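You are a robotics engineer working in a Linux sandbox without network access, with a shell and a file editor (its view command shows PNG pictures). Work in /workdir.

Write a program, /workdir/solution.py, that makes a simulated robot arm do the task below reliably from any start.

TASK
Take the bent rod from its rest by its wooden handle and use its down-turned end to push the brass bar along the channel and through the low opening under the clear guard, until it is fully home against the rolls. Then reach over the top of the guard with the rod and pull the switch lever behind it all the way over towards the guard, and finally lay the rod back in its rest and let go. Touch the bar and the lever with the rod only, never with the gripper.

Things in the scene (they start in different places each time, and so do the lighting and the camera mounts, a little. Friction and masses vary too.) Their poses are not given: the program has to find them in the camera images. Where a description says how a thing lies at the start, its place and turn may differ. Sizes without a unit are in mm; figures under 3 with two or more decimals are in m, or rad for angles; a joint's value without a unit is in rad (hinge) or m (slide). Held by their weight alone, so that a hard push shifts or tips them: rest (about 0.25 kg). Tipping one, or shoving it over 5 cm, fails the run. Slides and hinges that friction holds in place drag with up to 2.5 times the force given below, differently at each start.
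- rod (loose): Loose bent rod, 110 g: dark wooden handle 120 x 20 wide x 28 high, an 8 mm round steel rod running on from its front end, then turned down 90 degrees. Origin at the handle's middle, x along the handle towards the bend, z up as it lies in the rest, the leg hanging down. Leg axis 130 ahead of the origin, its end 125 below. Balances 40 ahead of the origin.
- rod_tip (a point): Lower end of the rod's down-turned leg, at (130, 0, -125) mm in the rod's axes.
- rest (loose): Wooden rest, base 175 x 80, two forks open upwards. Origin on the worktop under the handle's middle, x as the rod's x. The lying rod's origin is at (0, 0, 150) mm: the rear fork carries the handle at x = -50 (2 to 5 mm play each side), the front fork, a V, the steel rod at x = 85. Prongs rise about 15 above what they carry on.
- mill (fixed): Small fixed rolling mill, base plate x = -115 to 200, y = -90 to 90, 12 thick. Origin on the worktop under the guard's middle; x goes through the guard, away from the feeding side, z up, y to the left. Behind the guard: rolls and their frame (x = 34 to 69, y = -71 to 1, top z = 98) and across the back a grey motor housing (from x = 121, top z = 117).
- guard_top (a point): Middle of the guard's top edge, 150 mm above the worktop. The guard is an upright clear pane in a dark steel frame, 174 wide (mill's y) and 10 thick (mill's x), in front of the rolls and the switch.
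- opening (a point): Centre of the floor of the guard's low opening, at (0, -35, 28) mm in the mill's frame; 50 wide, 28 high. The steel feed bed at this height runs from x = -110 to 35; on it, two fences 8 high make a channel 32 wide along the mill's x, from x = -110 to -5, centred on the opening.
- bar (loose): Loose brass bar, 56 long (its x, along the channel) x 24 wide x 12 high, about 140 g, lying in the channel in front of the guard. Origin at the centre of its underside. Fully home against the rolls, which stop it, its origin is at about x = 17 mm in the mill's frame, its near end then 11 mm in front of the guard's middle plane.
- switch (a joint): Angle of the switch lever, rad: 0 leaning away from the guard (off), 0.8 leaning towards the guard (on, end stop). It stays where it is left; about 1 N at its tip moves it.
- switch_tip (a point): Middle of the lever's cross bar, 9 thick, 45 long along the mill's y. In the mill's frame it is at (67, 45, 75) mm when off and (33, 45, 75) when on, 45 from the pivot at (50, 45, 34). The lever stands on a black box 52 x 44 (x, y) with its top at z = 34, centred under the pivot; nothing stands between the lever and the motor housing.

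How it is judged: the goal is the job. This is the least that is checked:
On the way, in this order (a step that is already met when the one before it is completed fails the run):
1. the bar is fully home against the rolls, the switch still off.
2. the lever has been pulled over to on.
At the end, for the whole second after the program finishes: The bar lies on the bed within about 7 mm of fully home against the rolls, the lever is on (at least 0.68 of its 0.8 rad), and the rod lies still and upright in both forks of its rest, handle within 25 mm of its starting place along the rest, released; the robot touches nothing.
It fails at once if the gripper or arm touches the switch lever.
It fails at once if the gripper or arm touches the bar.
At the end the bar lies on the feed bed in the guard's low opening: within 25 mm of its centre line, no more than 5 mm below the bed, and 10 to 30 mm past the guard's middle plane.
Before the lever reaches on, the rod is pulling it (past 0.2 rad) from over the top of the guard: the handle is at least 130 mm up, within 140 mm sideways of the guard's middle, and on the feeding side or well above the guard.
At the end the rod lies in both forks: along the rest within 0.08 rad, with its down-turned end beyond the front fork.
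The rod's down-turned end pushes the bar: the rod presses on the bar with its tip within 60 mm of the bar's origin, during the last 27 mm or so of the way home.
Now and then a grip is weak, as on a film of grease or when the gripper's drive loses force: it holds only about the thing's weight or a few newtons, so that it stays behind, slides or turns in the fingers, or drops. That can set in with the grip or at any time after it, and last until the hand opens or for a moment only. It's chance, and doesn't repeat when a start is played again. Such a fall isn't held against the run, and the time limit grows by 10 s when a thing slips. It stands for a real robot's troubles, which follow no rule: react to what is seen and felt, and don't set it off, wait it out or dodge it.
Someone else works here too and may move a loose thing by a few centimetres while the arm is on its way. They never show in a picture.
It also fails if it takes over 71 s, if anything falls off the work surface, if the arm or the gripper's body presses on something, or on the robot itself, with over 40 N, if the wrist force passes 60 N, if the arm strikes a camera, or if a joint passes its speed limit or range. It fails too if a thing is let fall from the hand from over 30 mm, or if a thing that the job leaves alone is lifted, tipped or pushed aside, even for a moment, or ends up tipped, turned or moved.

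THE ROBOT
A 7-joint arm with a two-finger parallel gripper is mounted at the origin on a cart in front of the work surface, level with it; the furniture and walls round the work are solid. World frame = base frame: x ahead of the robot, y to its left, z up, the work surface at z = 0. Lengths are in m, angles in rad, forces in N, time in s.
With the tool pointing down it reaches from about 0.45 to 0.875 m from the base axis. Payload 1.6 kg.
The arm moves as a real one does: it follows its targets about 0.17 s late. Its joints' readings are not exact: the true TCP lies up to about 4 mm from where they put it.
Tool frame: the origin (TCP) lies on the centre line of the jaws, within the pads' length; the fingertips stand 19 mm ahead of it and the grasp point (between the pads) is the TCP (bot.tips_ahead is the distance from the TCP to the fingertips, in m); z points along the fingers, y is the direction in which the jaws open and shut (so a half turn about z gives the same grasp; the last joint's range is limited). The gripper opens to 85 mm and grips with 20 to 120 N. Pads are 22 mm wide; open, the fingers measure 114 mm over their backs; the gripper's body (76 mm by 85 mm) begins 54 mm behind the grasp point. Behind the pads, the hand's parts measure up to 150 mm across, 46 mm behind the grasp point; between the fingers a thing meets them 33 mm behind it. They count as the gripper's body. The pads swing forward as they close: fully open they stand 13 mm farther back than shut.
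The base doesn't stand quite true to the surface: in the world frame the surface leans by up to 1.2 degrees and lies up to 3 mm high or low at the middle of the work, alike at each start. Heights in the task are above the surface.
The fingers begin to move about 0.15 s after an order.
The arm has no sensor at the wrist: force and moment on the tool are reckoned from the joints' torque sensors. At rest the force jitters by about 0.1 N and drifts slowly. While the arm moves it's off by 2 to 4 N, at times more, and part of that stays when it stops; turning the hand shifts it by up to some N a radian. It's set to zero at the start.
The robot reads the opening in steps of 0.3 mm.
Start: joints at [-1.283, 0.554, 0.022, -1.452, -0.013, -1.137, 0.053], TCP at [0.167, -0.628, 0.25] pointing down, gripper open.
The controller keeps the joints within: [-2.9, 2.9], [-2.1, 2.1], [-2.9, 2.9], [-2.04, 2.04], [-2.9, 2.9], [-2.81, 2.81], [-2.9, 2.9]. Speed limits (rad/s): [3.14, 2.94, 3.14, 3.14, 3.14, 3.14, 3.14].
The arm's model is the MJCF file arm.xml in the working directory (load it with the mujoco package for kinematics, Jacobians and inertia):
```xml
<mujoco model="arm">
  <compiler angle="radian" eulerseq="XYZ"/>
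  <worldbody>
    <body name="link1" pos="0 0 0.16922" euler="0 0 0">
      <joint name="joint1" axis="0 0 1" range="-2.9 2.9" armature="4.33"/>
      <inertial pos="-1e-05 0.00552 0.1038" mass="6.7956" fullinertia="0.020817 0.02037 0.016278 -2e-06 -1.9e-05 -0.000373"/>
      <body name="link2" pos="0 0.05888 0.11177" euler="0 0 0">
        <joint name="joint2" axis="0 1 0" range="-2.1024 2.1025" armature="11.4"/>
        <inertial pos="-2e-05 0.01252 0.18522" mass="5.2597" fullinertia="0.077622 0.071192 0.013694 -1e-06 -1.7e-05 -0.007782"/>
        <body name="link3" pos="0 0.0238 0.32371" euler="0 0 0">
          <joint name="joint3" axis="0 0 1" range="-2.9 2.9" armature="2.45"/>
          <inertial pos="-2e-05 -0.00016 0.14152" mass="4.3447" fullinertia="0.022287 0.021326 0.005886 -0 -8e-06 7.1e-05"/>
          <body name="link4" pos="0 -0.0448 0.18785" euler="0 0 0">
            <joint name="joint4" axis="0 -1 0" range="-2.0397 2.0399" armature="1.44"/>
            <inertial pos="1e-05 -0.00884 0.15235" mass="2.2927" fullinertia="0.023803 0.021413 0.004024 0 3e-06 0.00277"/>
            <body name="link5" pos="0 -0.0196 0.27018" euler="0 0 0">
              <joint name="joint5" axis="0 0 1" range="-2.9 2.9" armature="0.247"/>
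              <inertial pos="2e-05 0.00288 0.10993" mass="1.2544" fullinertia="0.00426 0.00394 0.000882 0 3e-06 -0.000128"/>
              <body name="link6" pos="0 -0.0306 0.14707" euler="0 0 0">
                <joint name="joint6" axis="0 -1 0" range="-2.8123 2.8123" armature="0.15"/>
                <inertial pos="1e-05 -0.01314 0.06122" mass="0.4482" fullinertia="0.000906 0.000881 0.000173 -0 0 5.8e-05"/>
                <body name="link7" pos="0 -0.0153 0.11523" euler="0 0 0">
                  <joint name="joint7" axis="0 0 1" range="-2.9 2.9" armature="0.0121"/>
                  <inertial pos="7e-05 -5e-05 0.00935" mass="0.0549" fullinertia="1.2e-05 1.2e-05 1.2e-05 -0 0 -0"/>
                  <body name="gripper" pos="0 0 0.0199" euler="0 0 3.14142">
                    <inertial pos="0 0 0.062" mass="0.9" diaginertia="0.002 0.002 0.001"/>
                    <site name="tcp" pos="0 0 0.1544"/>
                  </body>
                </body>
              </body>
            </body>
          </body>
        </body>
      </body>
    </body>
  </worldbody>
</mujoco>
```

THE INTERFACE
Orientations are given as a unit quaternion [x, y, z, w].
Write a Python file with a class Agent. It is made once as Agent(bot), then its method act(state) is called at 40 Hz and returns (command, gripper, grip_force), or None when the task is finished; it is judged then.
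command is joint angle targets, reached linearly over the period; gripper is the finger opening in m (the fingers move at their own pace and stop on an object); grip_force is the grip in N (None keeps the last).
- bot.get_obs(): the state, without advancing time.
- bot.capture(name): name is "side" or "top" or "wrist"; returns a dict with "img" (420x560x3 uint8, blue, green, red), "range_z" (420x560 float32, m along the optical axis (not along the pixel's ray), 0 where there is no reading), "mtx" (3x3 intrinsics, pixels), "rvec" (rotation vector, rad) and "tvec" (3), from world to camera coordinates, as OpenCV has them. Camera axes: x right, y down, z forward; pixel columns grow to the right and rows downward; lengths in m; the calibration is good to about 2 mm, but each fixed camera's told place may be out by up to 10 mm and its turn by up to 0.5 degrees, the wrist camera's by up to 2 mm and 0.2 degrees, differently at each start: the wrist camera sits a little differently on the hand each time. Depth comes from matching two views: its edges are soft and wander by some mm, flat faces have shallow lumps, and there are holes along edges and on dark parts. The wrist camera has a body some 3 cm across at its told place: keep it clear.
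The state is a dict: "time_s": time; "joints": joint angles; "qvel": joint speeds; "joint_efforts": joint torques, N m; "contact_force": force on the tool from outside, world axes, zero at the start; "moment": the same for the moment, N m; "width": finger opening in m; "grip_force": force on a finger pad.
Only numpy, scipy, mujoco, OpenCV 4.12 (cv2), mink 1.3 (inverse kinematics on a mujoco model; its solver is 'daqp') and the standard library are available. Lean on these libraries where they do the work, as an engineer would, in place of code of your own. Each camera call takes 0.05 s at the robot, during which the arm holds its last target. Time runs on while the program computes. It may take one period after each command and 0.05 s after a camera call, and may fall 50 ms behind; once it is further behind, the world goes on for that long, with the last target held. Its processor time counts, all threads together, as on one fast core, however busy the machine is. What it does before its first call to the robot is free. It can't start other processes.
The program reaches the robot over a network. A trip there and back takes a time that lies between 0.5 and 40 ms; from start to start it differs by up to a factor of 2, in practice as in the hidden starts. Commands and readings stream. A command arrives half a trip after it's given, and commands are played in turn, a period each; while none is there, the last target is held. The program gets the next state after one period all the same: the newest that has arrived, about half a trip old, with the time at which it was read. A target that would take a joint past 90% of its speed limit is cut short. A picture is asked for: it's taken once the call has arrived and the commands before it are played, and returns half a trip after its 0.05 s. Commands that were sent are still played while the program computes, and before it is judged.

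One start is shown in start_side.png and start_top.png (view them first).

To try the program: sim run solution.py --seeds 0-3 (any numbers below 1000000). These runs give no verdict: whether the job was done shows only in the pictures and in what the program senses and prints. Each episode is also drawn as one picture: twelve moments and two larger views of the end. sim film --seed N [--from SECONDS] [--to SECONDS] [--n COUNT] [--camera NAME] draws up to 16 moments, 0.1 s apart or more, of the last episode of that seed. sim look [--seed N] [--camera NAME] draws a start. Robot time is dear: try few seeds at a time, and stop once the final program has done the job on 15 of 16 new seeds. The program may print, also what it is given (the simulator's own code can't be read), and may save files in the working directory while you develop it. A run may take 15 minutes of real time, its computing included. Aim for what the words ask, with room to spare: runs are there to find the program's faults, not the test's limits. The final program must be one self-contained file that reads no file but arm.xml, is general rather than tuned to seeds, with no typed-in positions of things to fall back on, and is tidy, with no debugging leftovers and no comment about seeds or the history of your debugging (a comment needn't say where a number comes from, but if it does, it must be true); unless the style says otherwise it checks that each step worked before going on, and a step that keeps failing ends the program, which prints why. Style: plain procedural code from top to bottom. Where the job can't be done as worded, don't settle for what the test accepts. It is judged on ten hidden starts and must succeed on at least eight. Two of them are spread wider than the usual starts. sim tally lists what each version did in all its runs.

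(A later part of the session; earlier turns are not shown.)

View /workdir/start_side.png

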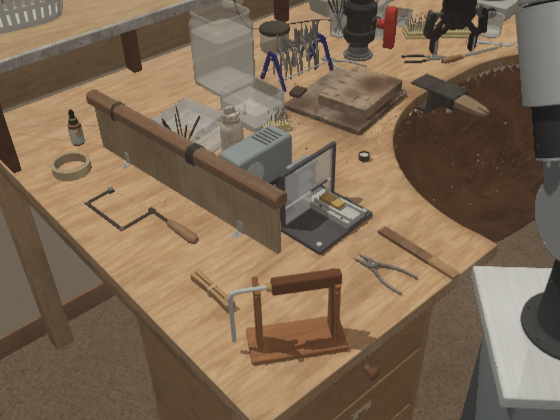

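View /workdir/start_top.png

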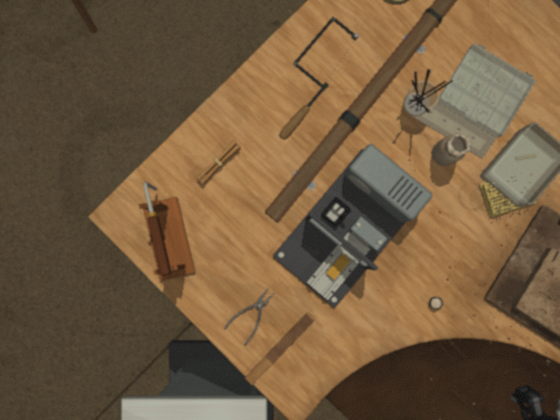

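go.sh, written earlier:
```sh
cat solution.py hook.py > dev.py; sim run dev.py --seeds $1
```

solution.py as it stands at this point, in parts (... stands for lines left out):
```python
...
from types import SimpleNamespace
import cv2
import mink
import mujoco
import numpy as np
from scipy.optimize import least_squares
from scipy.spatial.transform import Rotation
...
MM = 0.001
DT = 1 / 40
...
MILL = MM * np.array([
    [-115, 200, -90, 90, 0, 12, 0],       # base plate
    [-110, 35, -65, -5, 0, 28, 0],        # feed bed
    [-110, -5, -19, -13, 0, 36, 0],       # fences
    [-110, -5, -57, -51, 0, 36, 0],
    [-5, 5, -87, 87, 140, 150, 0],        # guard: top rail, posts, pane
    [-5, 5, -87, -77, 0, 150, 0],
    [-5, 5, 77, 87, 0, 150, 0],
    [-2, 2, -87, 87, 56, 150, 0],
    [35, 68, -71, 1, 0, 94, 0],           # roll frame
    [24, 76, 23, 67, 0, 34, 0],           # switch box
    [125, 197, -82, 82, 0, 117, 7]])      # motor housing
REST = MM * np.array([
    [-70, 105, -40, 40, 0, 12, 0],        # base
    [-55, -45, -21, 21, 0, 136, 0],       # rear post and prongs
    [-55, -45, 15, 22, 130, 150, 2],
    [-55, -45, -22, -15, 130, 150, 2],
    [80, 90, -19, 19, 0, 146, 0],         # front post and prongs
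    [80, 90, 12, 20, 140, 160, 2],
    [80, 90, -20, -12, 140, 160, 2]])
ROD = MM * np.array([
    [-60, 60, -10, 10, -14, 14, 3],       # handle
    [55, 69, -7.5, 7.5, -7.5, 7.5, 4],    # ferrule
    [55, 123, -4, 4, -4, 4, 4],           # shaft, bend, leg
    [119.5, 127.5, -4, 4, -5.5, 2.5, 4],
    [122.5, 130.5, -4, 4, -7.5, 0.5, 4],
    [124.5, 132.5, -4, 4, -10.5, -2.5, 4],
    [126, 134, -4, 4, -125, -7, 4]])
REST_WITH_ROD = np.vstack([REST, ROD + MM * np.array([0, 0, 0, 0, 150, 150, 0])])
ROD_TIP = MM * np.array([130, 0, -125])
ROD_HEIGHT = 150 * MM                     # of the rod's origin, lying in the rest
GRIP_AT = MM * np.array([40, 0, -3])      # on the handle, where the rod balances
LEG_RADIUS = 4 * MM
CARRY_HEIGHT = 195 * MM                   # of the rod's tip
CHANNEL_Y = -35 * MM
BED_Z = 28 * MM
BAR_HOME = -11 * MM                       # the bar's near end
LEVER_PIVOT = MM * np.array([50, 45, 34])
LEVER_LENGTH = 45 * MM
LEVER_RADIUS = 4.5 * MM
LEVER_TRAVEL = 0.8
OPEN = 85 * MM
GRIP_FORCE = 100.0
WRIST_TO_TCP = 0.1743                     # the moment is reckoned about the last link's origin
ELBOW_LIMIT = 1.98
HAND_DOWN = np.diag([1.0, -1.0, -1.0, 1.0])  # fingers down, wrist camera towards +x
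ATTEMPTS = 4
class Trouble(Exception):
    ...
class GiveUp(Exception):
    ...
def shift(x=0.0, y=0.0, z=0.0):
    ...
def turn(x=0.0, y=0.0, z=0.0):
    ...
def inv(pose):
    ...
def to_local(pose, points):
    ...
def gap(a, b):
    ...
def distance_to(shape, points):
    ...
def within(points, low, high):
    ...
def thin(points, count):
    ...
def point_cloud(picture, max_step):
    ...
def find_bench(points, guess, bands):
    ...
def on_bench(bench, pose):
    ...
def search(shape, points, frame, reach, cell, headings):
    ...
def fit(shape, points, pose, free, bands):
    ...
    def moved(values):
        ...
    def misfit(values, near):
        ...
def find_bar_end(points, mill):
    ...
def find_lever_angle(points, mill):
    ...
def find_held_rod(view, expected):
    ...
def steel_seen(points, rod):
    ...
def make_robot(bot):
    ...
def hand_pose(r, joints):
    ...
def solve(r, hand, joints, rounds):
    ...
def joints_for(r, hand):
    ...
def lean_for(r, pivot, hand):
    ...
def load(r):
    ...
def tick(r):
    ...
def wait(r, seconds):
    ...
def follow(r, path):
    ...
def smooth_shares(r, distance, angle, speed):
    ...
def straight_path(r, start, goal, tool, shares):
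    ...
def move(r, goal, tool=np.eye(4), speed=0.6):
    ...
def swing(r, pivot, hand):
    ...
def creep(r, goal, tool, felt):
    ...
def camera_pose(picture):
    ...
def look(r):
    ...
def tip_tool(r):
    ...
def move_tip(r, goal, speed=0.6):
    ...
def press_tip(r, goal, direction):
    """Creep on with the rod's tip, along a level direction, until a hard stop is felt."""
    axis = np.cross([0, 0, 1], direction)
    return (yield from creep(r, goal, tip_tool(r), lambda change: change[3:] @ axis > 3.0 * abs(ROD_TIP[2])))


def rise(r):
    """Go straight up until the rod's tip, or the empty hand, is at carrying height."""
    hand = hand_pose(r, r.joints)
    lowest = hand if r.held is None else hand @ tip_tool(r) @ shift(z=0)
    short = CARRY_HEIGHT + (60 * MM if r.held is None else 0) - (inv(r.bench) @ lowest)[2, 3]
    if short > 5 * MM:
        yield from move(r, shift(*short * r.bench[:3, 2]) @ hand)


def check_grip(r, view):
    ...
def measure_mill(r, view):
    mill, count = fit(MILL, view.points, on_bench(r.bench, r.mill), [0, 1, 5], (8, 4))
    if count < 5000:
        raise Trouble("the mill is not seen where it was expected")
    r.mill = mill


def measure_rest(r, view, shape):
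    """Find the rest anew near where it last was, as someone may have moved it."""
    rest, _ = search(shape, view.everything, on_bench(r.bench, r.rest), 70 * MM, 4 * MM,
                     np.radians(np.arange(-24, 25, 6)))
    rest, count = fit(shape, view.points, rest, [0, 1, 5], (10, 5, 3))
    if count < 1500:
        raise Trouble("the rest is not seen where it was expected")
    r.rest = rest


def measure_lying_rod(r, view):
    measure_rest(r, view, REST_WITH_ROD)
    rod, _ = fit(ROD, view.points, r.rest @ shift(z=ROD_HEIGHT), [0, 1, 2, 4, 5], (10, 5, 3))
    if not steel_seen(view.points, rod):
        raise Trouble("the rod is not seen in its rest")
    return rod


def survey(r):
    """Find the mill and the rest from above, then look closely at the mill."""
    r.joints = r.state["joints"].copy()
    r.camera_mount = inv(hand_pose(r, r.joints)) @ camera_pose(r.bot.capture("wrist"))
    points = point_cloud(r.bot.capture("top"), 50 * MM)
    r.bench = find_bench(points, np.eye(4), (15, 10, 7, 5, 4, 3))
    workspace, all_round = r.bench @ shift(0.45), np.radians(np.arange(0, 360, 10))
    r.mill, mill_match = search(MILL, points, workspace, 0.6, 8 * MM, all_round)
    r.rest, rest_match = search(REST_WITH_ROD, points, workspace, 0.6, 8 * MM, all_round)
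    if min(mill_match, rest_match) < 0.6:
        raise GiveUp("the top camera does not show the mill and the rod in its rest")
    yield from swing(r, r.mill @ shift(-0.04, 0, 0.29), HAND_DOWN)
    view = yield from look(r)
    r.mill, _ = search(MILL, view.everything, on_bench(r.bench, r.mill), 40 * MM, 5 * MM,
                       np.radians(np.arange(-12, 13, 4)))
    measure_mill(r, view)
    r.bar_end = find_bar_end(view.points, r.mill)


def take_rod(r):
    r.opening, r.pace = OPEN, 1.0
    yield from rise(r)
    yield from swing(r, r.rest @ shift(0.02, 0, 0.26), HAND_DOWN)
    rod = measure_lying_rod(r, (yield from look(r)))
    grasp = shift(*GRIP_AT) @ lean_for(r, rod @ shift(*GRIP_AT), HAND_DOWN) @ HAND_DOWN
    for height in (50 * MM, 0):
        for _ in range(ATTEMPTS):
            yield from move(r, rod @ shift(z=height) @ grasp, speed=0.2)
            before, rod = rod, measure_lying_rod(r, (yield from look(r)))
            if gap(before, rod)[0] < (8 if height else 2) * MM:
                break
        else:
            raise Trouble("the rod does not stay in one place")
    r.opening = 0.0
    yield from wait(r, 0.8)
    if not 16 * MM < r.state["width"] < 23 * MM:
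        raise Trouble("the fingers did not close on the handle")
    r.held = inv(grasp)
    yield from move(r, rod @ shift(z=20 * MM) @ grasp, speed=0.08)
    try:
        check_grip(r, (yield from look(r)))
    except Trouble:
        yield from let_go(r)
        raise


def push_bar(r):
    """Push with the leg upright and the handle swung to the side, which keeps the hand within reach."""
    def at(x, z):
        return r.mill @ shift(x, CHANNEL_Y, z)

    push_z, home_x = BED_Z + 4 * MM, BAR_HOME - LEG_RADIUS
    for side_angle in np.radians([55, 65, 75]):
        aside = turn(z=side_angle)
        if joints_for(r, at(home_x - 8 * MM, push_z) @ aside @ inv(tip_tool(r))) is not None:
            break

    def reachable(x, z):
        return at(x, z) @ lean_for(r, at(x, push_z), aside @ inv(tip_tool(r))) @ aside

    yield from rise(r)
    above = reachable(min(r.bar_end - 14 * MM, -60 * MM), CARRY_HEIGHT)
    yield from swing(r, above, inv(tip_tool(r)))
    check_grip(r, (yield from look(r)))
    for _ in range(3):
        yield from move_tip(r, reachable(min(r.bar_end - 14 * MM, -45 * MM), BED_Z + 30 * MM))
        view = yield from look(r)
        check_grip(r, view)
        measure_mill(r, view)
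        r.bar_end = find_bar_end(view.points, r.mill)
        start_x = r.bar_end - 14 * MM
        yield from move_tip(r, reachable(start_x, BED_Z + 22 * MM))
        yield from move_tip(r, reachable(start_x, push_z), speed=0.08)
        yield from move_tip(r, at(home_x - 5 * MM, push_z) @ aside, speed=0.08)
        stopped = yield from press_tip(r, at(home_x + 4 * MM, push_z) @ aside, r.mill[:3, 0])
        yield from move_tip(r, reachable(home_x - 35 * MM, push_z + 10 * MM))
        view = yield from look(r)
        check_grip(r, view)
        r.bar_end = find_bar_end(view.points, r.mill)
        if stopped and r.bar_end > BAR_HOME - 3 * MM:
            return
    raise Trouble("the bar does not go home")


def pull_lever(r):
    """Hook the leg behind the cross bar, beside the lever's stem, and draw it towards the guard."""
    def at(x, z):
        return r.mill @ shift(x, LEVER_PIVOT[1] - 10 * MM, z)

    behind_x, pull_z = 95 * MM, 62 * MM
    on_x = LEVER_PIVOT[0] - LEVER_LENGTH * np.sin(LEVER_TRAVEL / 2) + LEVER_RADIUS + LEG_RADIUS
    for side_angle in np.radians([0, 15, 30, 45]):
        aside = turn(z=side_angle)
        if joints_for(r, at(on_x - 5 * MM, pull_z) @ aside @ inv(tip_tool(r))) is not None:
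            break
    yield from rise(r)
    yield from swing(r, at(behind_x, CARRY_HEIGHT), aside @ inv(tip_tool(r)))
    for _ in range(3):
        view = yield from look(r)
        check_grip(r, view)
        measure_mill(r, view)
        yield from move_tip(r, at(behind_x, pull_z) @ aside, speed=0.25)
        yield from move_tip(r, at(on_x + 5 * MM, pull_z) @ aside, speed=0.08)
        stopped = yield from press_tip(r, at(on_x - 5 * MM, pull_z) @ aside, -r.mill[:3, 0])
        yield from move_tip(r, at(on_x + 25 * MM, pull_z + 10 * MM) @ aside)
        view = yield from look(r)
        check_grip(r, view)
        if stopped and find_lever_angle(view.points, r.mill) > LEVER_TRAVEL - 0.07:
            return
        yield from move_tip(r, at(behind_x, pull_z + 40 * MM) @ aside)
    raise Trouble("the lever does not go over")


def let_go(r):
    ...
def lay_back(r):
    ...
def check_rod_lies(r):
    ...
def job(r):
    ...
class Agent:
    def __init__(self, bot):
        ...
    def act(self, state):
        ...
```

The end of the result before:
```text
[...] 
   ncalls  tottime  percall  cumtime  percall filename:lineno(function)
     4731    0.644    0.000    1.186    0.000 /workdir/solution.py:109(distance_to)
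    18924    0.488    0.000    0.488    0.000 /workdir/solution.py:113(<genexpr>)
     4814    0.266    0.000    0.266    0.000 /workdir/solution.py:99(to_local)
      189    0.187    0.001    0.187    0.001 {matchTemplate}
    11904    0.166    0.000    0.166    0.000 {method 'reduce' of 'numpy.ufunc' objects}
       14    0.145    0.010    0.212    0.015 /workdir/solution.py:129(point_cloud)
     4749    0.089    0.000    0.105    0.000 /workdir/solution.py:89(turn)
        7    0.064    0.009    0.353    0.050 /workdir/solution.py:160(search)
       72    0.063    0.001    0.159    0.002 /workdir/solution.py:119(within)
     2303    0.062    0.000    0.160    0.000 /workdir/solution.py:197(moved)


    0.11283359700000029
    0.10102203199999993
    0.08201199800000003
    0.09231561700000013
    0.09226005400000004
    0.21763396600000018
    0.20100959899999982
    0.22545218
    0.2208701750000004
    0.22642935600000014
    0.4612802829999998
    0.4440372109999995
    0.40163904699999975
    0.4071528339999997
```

```bash
cd /workdir; python - <<'E'
s=open('solution.py').read()
s=s.replace('''    yield from swing(r, r.mill @ shift(-0.04, 0, 0.29), HAND_DOWN)
''','''    if r.rest[:2, 0] @ r.rest[:2, 3] < 0:
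        r.rest = r.rest @ END_FOR_END
    yield from swing(r, r.mill @ shift(-0.04, 0, 0.29), HAND_DOWN)
''')
s=s.replace('''    r.bar_end = find_bar_end(view.points, r.mill)


def take_rod''','''    r.bar_end = find_bar_end(view.points, r.mill)


def take_rod''')
s=s.replace('''def measure_rest(r, view, shape):
    """Find the rest anew near where it last was, as someone may have moved it."""
    rest, _ = search(shape, view.everything, on_bench(r.bench, r.rest), 70 * MM, 4 * MM,
                     np.radians(np.arange(-24, 25, 6)))
''','''def measure_rest(r, view, shape, either_way=False):
    """Find the rest anew near where it last was, as someone may have moved it."""
    headings = np.radians(np.arange(-24, 25, 6))
    if either_way:
        headings = np.r_[headings, headings + np.pi]
    rest, _ = search(shape, view.everything, on_bench(r.bench, r.rest), 80 * MM, 4 * MM, headings)
''')
s=s.replace('''def measure_lying_rod(r, view):
    measure_rest(r, view, REST_WITH_ROD)''','''def measure_lying_rod(r, view, either_way=False):
    measure_rest(r, view, REST_WITH_ROD, either_way)''')
s=s.replace('''    rod = measure_lying_rod(r, (yield from look(r)))
    grasp''','''    rod = measure_lying_rod(r, (yield from look(r)), either_way=True)
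    grasp''')
s=s.replace('''    if r.rest[:2, 0] @ r.rest[:2, 3] < 0:
        r.rest = r.rest @ END_FOR_END
''','''    # From above the rest's two ends look alike: face it outwards until the wrist camera has seen it.
    if r.rest[:2, 0] @ r.rest[:2, 3] < 0:
        r.rest = r.rest @ shift(REST[0, 0] + REST[0, 1]) @ turn(z=np.pi)
''')
s=s.replace(" @ tip_tool(r) @ shift(z=0)"," @ tip_tool(r)")
open('solution.py','w').write(s)
E
bash go.sh 0; cat d/r*.txt
```

```text
seed 0: ran (31.03 s, 0.36 s of it while the program computed)
  peaks (forces smoothed over 0.04 s; joint_speed as a share of its limit): {'wrist_N': 6.74, 'joint_speed': 0.51}
  printed:
    Done: the bar is home, the lever is on and the rod lies in its rest.
    rec d/r1389 end 29.5417 min grip 97.43082761764526
seed 0 drawn, picture: /workdir/pics/film_9_0.png
1 run
1.6 measure_mill [ 455.4 -402.     1.1   -0.4    0.5  -47.2]
1.6 find_bar_end -64.1
3.3 measure_rest [554.2  77.    0.1   0.1   0.8 -17.5]
3.3 measure_lying_rod [ -0.4  -0.8 150.1   0.    0.1   0.3]
4.3 measure_rest [554.1  76.5   0.2   0.1   0.8 -17.3]
4.3 measure_lying_rod [ -0.5  -0.2 150.1   0.    0.1   0.1]
5.2 measure_rest [553.9  76.5   0.2   0.1   0.8 -17.5]
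5.2 measure_lying_rod [ -0.5   0.  150.1  -0.    0.   -0. ]
6.9 find_held_rod [-40.2  -2.    2.8   0.   -0.    0.2]
9.5 find_held_rod [-40.1  -2.4   2.8  -0.   -0.1   0.4]
10.6 find_held_rod [-40.1  -2.2   2.8  -0.   -0.    0.3]
10.6 measure_mill [ 454.9 -405.     0.9   -0.6    0.7  -47.2]
10.6 find_bar_end -62.0
14.4 creep True left [-1.4  1.9 -0.4]
15.1 find_held_rod [-40.2  -1.9   2.8  -0.   -0.    0.2]
15.1 find_bar_end -11.0
17.6 find_held_rod [-40.2  -1.8   2.8  -0.   -0.    0.1]
17.6 measure_mill [ 456.  -401.     0.8   -0.4    0.6  -47.4]
21.8 creep True left [2.6 0.3 0.7]
22.3 find_held_rod [-40.2  -2.1   2.8  -0.   -0.    0.3]
22.3 find_lever_angle 0.786
24.6 find_held_rod [-40.1  -2.2   2.8  -0.   -0.1   0.3]
24.6 measure_rest [554.9  77.4   0.2   0.1   0.8 -17.6]
25.3 find_held_rod [-40.1  -2.4   2.9  -0.    0.    0.4]
25.3 measure_rest [554.3  77.3   0.    0.1   0.8 -17.7]
26.4 find_held_rod [-40.1  -1.8   2.8  -0.   -0.1   0.1]
26.4 measure_rest [554.1  76.3   0.2   0.1   0.8 -17.4]
28.2 creep True left [ 0.1 -0.1  2.1]
29.5 measure_rest [554.2  76.4   0.1   0.1   0.8 -17.1]
29.5 measure_lying_rod [  0.5  -0.4 150.2   0.    0.1   0.1]
```

View /workdir/pics/film_9_0.png

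```bash
cd /workdir; cat > pl.py <<'E'
import sys,pickle
from solution import *
f,t0,t1=sys.argv[1],float(sys.argv[2]),float(sys.argv[3])
caps,log=pickle.load(open(f'd/{f}.pkl','rb'));r=make_robot(None);L=[];t=[];X=[];W=[]
for s,q,h in log:
    if t0<=s['time_s']<=t1: r.state=s;L.append(load(r));t.append(s['time_s']);X.append(hand_pose(r,s['joints'])[:3,3]);W.append((s['width'],s['grip_force']))
L=np.array(L);t=np.array(t);X=np.array(X);W=np.array(W);L-=L[:5].mean(0);x=(t-t0)/(t1-t0)*1900
im=np.full((1000,1900,3),255,'u1')
for k in np.arange(np.ceil(t0),t1): u=int((k-t0)/(t1-t0)*1900);cv2.line(im,(u,0),(u,999),(220,220,220));cv2.putText(im,str(k),(u,12),0,.4,(0,0,0))
for v in range(0,1000,50): cv2.line(im,(0,v),(1900,v),(235,235,235))
for j,cc in enumerate([(0,0,255),(0,160,0),(255,0,0)]):
    cv2.polylines(im,[np.c_[x,200-L[:,j]*10].astype('i4')],False,cc);cv2.polylines(im,[np.c_[x,550-L[:,3+j]*250].astype('i4')],False,cc)
cv2.polylines(im,[np.c_[x[1:],999-np.linalg.norm(np.diff(X,axis=0),axis=1)/np.diff(t)*500].astype('i4')],False,(0,0,0))
cv2.polylines(im,[np.c_[x,999-W[:,1]*2].astype('i4')],False,(200,0,200));cv2.polylines(im,[np.c_[x,999-W[:,0]*3000].astype('i4')],False,(0,160,200))
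cv2.imwrite('m3.png',im)
E
python pl.py r1389 10 29
```

View /workdir/m3.png

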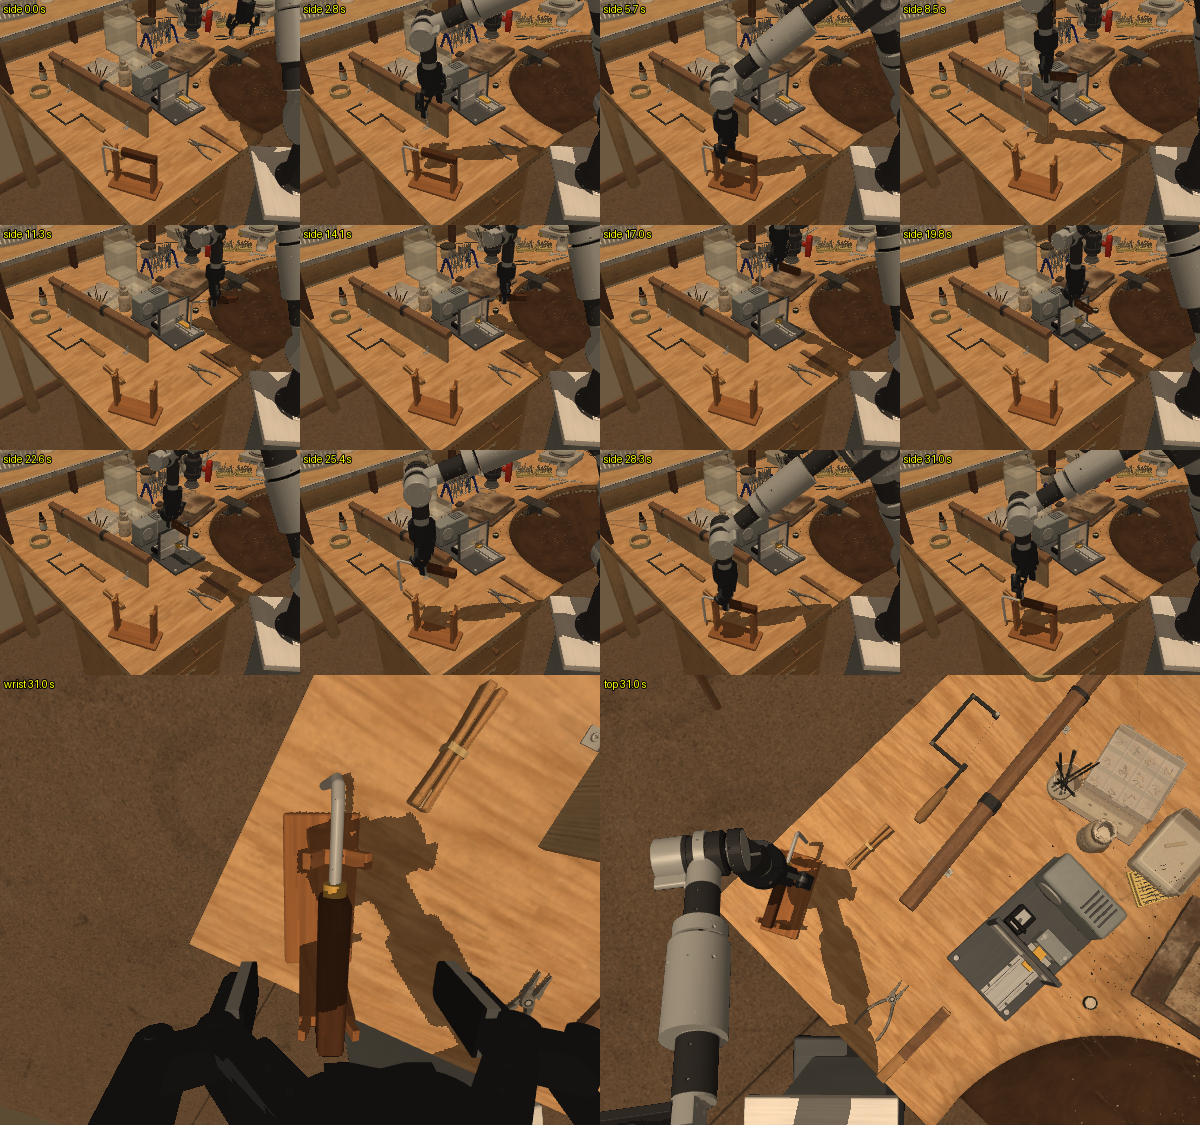

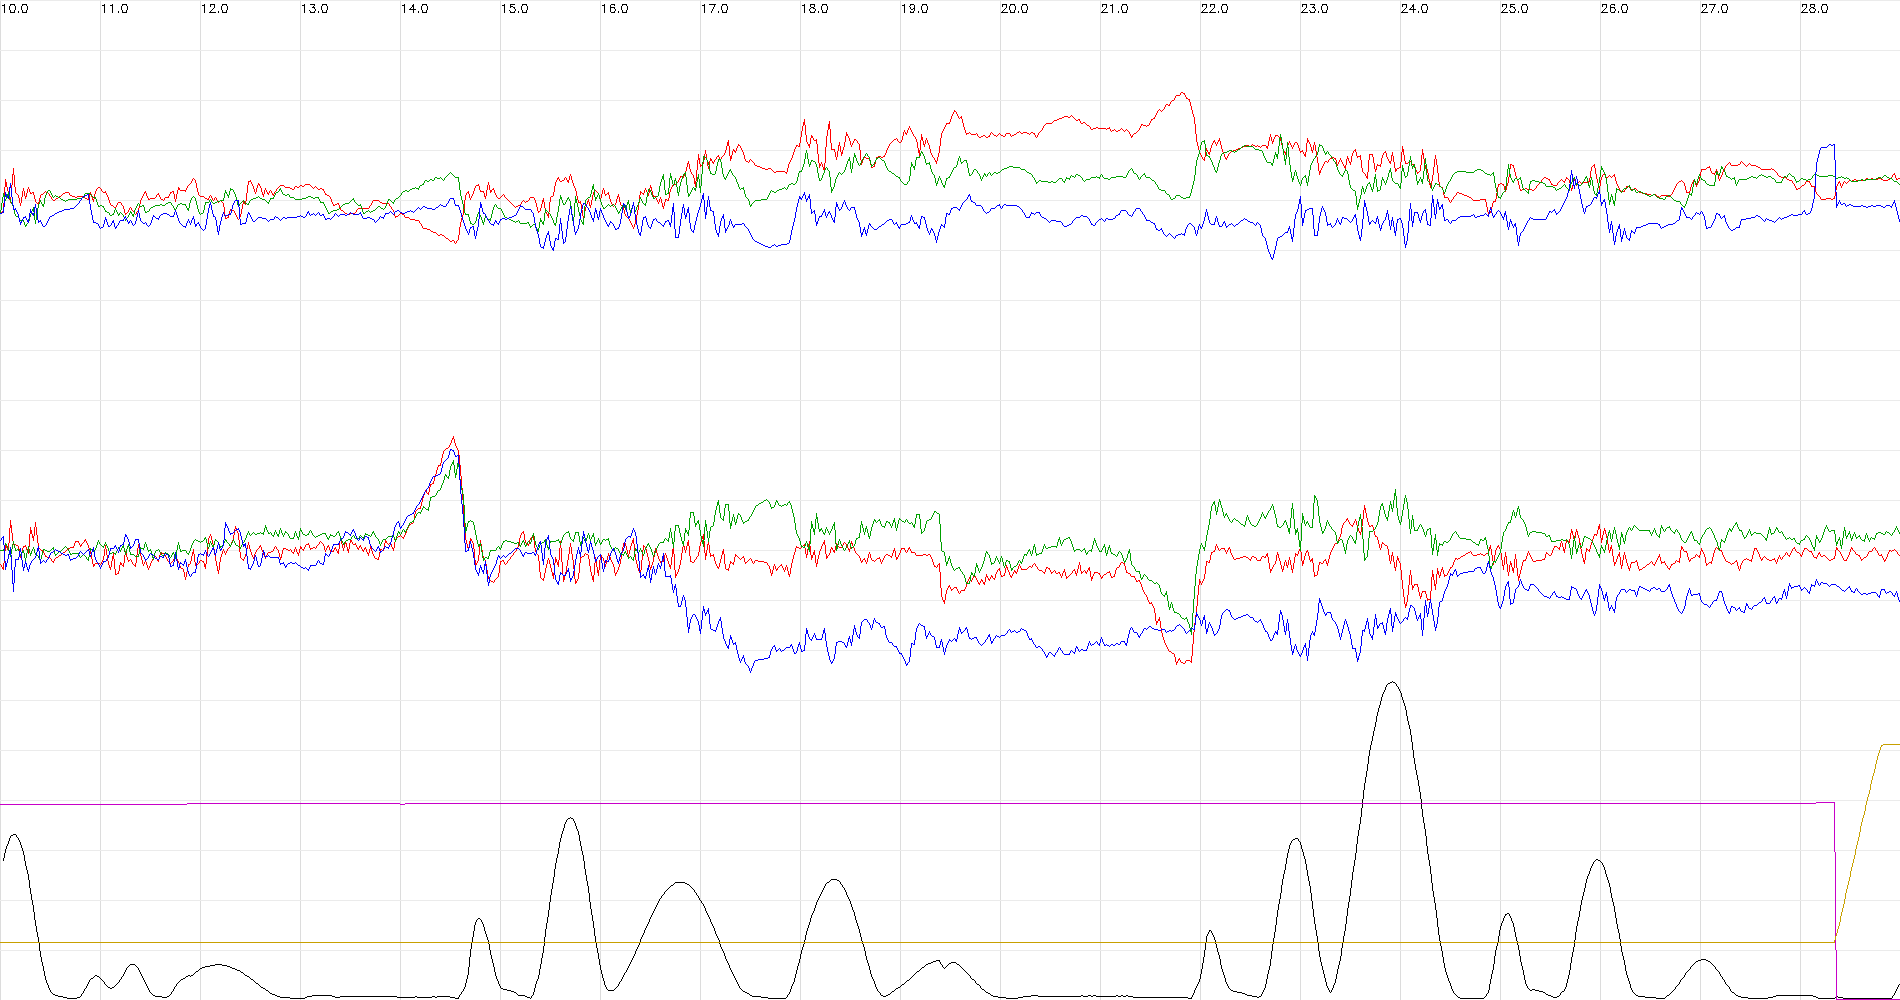

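```bash
cd /workdir; python - <<'E'
s=open('solution.py').read()
s=s.replace("> 3.0 * abs(ROD_TIP[2])","> 2.5 * abs(ROD_TIP[2])")
s=s.replace("""        aside = turn(z=side_angle)
        if joints_for(r, at(home_x - 8""","""        aside = turn(y=-0.025) @ turn(z=side_angle)  # tip first, to keep the bend off the guard
        if joints_for(r, at(home_x - 8""")
s=s.replace("at(home_x + 4 * MM","at(home_x + 6 * MM").replace("press_tip(r, at(on_x - 5 * MM","press_tip(r, at(on_x - 7 * MM")
open('solution.py','w').write(s)
E
rm d/r*; bash go.sh 1-6; grep -H -E "creep|lever|bar_end" d/r*.txt
```

```text
seed 1: ran (30.98 s, 0.39 s of it while the program computed)
  peaks (forces smoothed over 0.04 s; joint_speed as a share of its limit): {'wrist_N': 8.55, 'joint_speed': 0.46}
  printed:
    Done: the bar is home, the lever is on and the rod lies in its rest.
    rec d/r1462 end 29.4917 min grip 97.22453713417053
seed 2: ran (36.09 s, 0.42 s of it while the program computed)
  peaks (forces smoothed over 0.04 s; joint_speed as a share of its limit): {'wrist_N': 7.97, 'joint_speed': 0.5}
  printed:
    Done: the bar is home, the lever is on and the rod lies in its rest.
    rec d/r1468 end 34.6 min grip 97.41644024848938
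seed 3: ran (31.22 s, 0.48 s of it while the program computed)
  peaks (forces smoothed over 0.04 s; joint_speed as a share of its limit): {'wrist_N': 8.74, 'joint_speed': 0.46}
  printed:
    Done: the bar is home, the lever is on and the rod lies in its rest.
    rec d/r1464 end 29.7167 min grip 97.29765057563782
seed 4: ran (30.45 s, 0.47 s of it while the program computed)
  peaks (forces smoothed over 0.04 s; joint_speed as a share of its limit): {'wrist_N': 7.9, 'joint_speed': 0.45}
  printed:
    Done: the bar is home, the lever is on and the rod lies in its rest.
    rec d/r1465 end 28.925 min grip 97.17231273651123
seed 5: ran (54.65 s, 0.62 s of it while the program computed)
  peaks (forces smoothed over 0.04 s; joint_speed as a share of its limit): {'wrist_N': 33.97, 'joint_speed': 0.45}
  printed:
    At 27.1 s: the hand or the rod bumped into something.
    At 33.6 s: the hand or the rod bumped into something.
    At 40.3 s: the hand or the rod bumped into something.
    At 46.8 s: the hand or the rod bumped into something.
    At 53.3 s: the hand or the rod bumped into something.
    Stopping: the steps keep failing.
    rec d/r1495 end 53.325 min grip 97.27147579193115
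seed 6: ran (30.18 s, 0.33 s of it while the program computed)
  peaks (forces smoothed over 0.04 s; joint_speed as a share of its limit): {'wrist_N': 7.8, 'joint_speed': 0.47}
  printed:
    Done: the bar is home, the lever is on and the rod lies in its rest.
    rec d/r1497 end 28.7 min grip 97.25334405899048
seed 1 drawn, picture: /workdir/pics/film_15_1.png
seed 2 drawn, picture: /workdir/pics/film_15_2.png
seed 3 drawn, picture: /workdir/pics/film_15_3.png
seed 4 drawn, picture: /workdir/pics/film_15_4.png
seed 5 drawn, picture: /workdir/pics/film_15_5.png
seed 6 drawn, picture: /workdir/pics/film_15_6.png
6 run
d/r1462.txt:1.8 find_bar_end -69.7
d/r1462.txt:10.4 find_bar_end -67.0
d/r1462.txt:14.2 creep True left [-2.8  4.  -0. ]
d/r1462.txt:14.8 find_bar_end -10.5
d/r1462.txt:21.8 creep True left [4.2 0.5 1.2]
d/r1462.txt:22.4 find_lever_angle 0.795
d/r1462.txt:28.1 creep True left [ 0.  -0.   1.9]
d/r1464.txt:1.7 find_bar_end -72.4
d/r1464.txt:10.4 find_bar_end -69.0
d/r1464.txt:14.4 creep True left [-2.4  3.8 -0.3]
d/r1464.txt:15.1 find_bar_end -11.2
d/r1464.txt:22.1 creep True left [3.9 0.5 1.2]
d/r1464.txt:22.7 find_lever_angle 0.793
d/r1464.txt:28.3 creep True left [0.  0.2 2.3]
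d/r1465.txt:1.7 find_bar_end -66.9
d/r1465.txt:9.9 find_bar_end -64.0
d/r1465.txt:14.0 creep True left [-2.3  3.1 -0.4]
d/r1465.txt:14.6 find_bar_end -10.7
d/r1465.txt:21.3 creep True left [4.6 0.5 0.7]
d/r1465.txt:21.9 find_lever_angle 0.802
d/r1465.txt:27.6 creep True left [ 0.  -0.   0.9]
d/r1468.txt:1.8 find_bar_end -68.7
d/r1468.txt:10.5 find_bar_end -57.0
d/r1468.txt:14.8 creep False left [-0.5  0.7 -0.3]
d/r1468.txt:15.5 find_bar_end -6.2
d/r1468.txt:16.1 find_bar_end -10.9
d/r1468.txt:19.3 creep True left [-1.7  3.4 -0.8]
d/r1468.txt:20.0 find_bar_end -10.5
d/r1468.txt:26.9 creep True left [4.1 0.7 0.9]
d/r1468.txt:27.6 find_lever_angle 0.805
d/r1468.txt:33.2 creep True left [ 0.1 -0.1  2. ]
d/r1495.txt:1.7 find_bar_end -72.0
d/r1495.txt:10.2 find_bar_end -69.6
d/r1495.txt:14.5 creep True left [-2.4  3.  -0.7]
d/r1495.txt:15.1 find_bar_end -10.4
d/r1495.txt:21.7 creep True left [4.5 0.1 0.5]
d/r1495.txt:22.3 find_lever_angle 0.802
d/r1497.txt:1.6 find_bar_end -64.1
d/r1497.txt:9.9 find_bar_end -58.2
d/r1497.txt:13.6 creep True left [-2.5  3.6 -0.2]
d/r1497.txt:14.3 find_bar_end -10.0
d/r1497.txt:21.1 creep True left [4.2 0.2 0.9]
d/r1497.txt:21.7 find_lever_angle 0.788
d/r1497.txt:27.3 creep True left [-0.  -0.1  1.6]
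```

```bash
cd /workdir; cat d/r1495.txt d/r1468.txt; python pl.py r1468 10 21; sim film --seed 5 --from 24 --to 28 --n 8
```

View /workdir/pics/film_15_5.png

View /workdir/m3.png

```text
1.7 measure_mill [ 515.8 -362.7   -0.8   -0.6    0.5  -44.5]
1.7 find_bar_end -72.0
3.1 measure_rest [482.  -46.7   0.1  -0.    0.7 -10.6]
3.1 measure_lying_rod [  0.1  -0.9 149.8   0.    0.1   0.8]
4.2 measure_rest [482.  -46.7  -0.   -0.    0.8 -10.4]
4.2 measure_lying_rod [ -0.2   0.  149.9   0.    0.1   0.1]
5.0 measure_rest [481.8 -46.5  -0.1  -0.    0.7 -10.4]
5.0 measure_lying_rod [ -0.2  -0.3 149.7  -0.   -0.1   0.2]
6.7 find_held_rod [-40.4  -2.2   2.7  -0.   -0.1   0.4]
9.1 find_held_rod [-40.5  -1.9   2.7  -0.   -0.1   0.3]
10.2 find_held_rod [-40.5  -2.2   2.7  -0.   -0.1   0.5]
10.2 measure_mill [ 516.4 -363.4   -0.7   -0.6    0.6  -44.7]
10.2 find_bar_end -69.6
14.5 creep True left [-2.4  3.  -0.7]
15.1 find_held_rod [-40.5  -1.9   2.7  -0.   -0.1   0.3]
15.1 find_bar_end -10.4
17.6 find_held_rod [-40.5  -2.1   2.6  -0.   -0.1   0.3]
17.6 measure_mill [ 516.6 -361.3   -1.    -0.6    0.5  -44.5]
21.7 creep True left [4.5 0.1 0.5]
22.3 find_held_rod [-40.6  -2.1   2.8  -0.   -0.    0.4]
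22.3 find_lever_angle 0.802
24.3 find_held_rod [-40.5  -2.    2.7  -0.   -0.1   0.3]
24.3 measure_rest [483.  -46.5   0.1  -0.1   0.7 -10.4]
25.0 find_held_rod [-40.4  -2.1   2.7  -0.   -0.1   0.4]
25.0 measure_rest [482.4 -47.    0.   -0.1   0.7 -10.3]
26.1 find_held_rod [-40.5  -2.    2.8  -0.   -0.    0.3]
26.1 measure_rest [ 489.4 -111.3   -0.3   -0.5    0.5  -48.8]
29.0 find_held_rod [-40.5  -2.2   2.6  -0.   -0.2   0.4]
29.0 measure_rest [483.  -47.5   0.1  -0.1   0.7  -9.8]
30.9 find_held_rod [-40.5  -2.1   2.7  -0.   -0.1   0.4]
30.9 measure_rest [482.2 -46.9   0.1  -0.    0.7 -10.3]
32.2 find_held_rod [-40.5  -2.    2.7  -0.   -0.1   0.4]
32.2 measure_rest [ 496.1 -105.    -0.4   -0.5    0.5  -54.8]
35.6 find_held_rod [-40.6  -2.    2.7  -0.   -0.1   0.3]
35.6 measure_rest [482.6 -47.    0.1  -0.1   0.7  -9.7]
37.6 find_held_rod [-40.5  -1.7   2.6  -0.   -0.1   0.2]
37.6 measure_rest [482.5 -46.9   0.   -0.1   0.7 -10.2]
38.9 find_held_rod [-40.4  -1.9   2.7  -0.   -0.1   0.4]
38.9 measure_rest [ 494.  -106.9   -0.3   -0.5    0.5  -53.2]
42.3 find_held_rod [-40.6  -2.2   2.7  -0.   -0.1   0.4]
42.3 measure_rest [482.5 -47.3   0.1  -0.1   0.7 -10.2]
44.3 find_held_rod [-40.5  -2.1   2.8  -0.   -0.1   0.4]
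44.3 measure_rest [482.4 -46.6  -0.   -0.1   0.7 -10.5]
45.5 find_held_rod [-40.5  -1.9   2.8  -0.   -0.1   0.2]
45.5 measure_rest [ 492.1 -108.6   -0.3   -0.5    0.5  -51.3]
48.8 find_held_rod [-40.5  -2.    2.6  -0.   -0.1   0.3]
48.8 measure_rest [482.7 -47.7   0.1  -0.1   0.7  -9.9]
50.7 find_held_rod [-40.5  -2.    2.7  -0.   -0.1   0.4]
50.7 measure_rest [482.2 -47.4   0.   -0.    0.7 -10.1]
52.0 find_held_rod [-40.5  -1.9   2.7  -0.   -0.1   0.3]
52.0 measure_rest [ 487.6 -113.    -0.2   -0.5    0.6  -47.3]
1.8 measure_mill [ 474.  -329.3    0.1   -0.7    0.5  -46.5]
1.8 find_bar_end -68.7
3.3 measure_rest [547.5  68.   -0.5  -0.1   0.7 -13. ]
3.3 measure_lying_rod [ -0.2  -0.1 150.   -0.    0.   -0. ]
4.3 measure_rest [547.8  68.3  -0.5  -0.1   0.7 -13. ]
4.3 measure_lying_rod [ -0.1  -0.4 150.1   0.    0.2   0.4]
5.2 measure_rest [547.8  68.5  -0.4  -0.1   0.7 -13. ]
5.2 measure_lying_rod [ -0.5  -0.4 150.    0.    0.    0.2]
6.8 find_held_rod [-40.3  -2.    2.8  -0.   -0.1   0.3]
9.5 find_held_rod [-40.3  -2.1   2.8  -0.   -0.2   0.3]
10.5 find_held_rod [-40.3  -1.9   2.8   0.   -0.1   0.2]
10.5 measure_mill [ 471.8 -329.5    0.1   -0.8    0.5  -46.9]
10.5 find_bar_end -57.0
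14.8 creep False left [-0.5  0.7 -0.3]
15.5 find_held_rod [-40.3  -1.8   2.8   0.   -0.1   0.2]
15.5 find_bar_end -6.2
16.1 find_held_rod [-40.4  -2.2   2.8  -0.   -0.1   0.4]
16.1 measure_mill [ 474.8 -332.2    0.3   -0.7    0.5  -46.7]
16.1 find_bar_end -10.9
19.3 creep True left [-1.7  3.4 -0.8]
20.0 find_held_rod [-40.4  -1.9   2.7  -0.   -0.2   0.3]
20.0 find_bar_end -10.5
22.6 find_held_rod [-40.3  -2.    2.8  -0.   -0.1   0.3]
22.6 measure_mill [ 474.4 -328.4   -0.    -0.7    0.5  -46.4]
26.9 creep True left [4.1 0.7 0.9]
27.6 find_held_rod [-40.4  -1.9   2.8   0.   -0.1   0.2]
27.6 find_lever_angle 0.805
29.7 find_held_rod [-40.4  -2.3   2.8  -0.   -0.1   0.5]
29.7 measure_rest [548.4  68.4  -0.5  -0.1   0.7 -13.4]
30.4 find_held_rod [-40.2  -1.9   2.8   0.   -0.1   0.2]
30.4 measure_rest [548.1  68.8  -0.5  -0.1   0.7 -13.4]
31.4 find_held_rod [-40.4  -2.1   2.7  -0.   -0.2   0.4]
31.4 measure_rest [547.9  68.3  -0.4  -0.1   0.8 -13. ]
33.2 creep True left [ 0.1 -0.1  2. ]
34.6 measure_rest [548.1  68.2  -0.5  -0.1   0.7 -13. ]
34.6 measure_lying_rod [  0.3  -0.2 150.    0.    0.1   0.1]
picture: /workdir/pics/part_0_5.png
```

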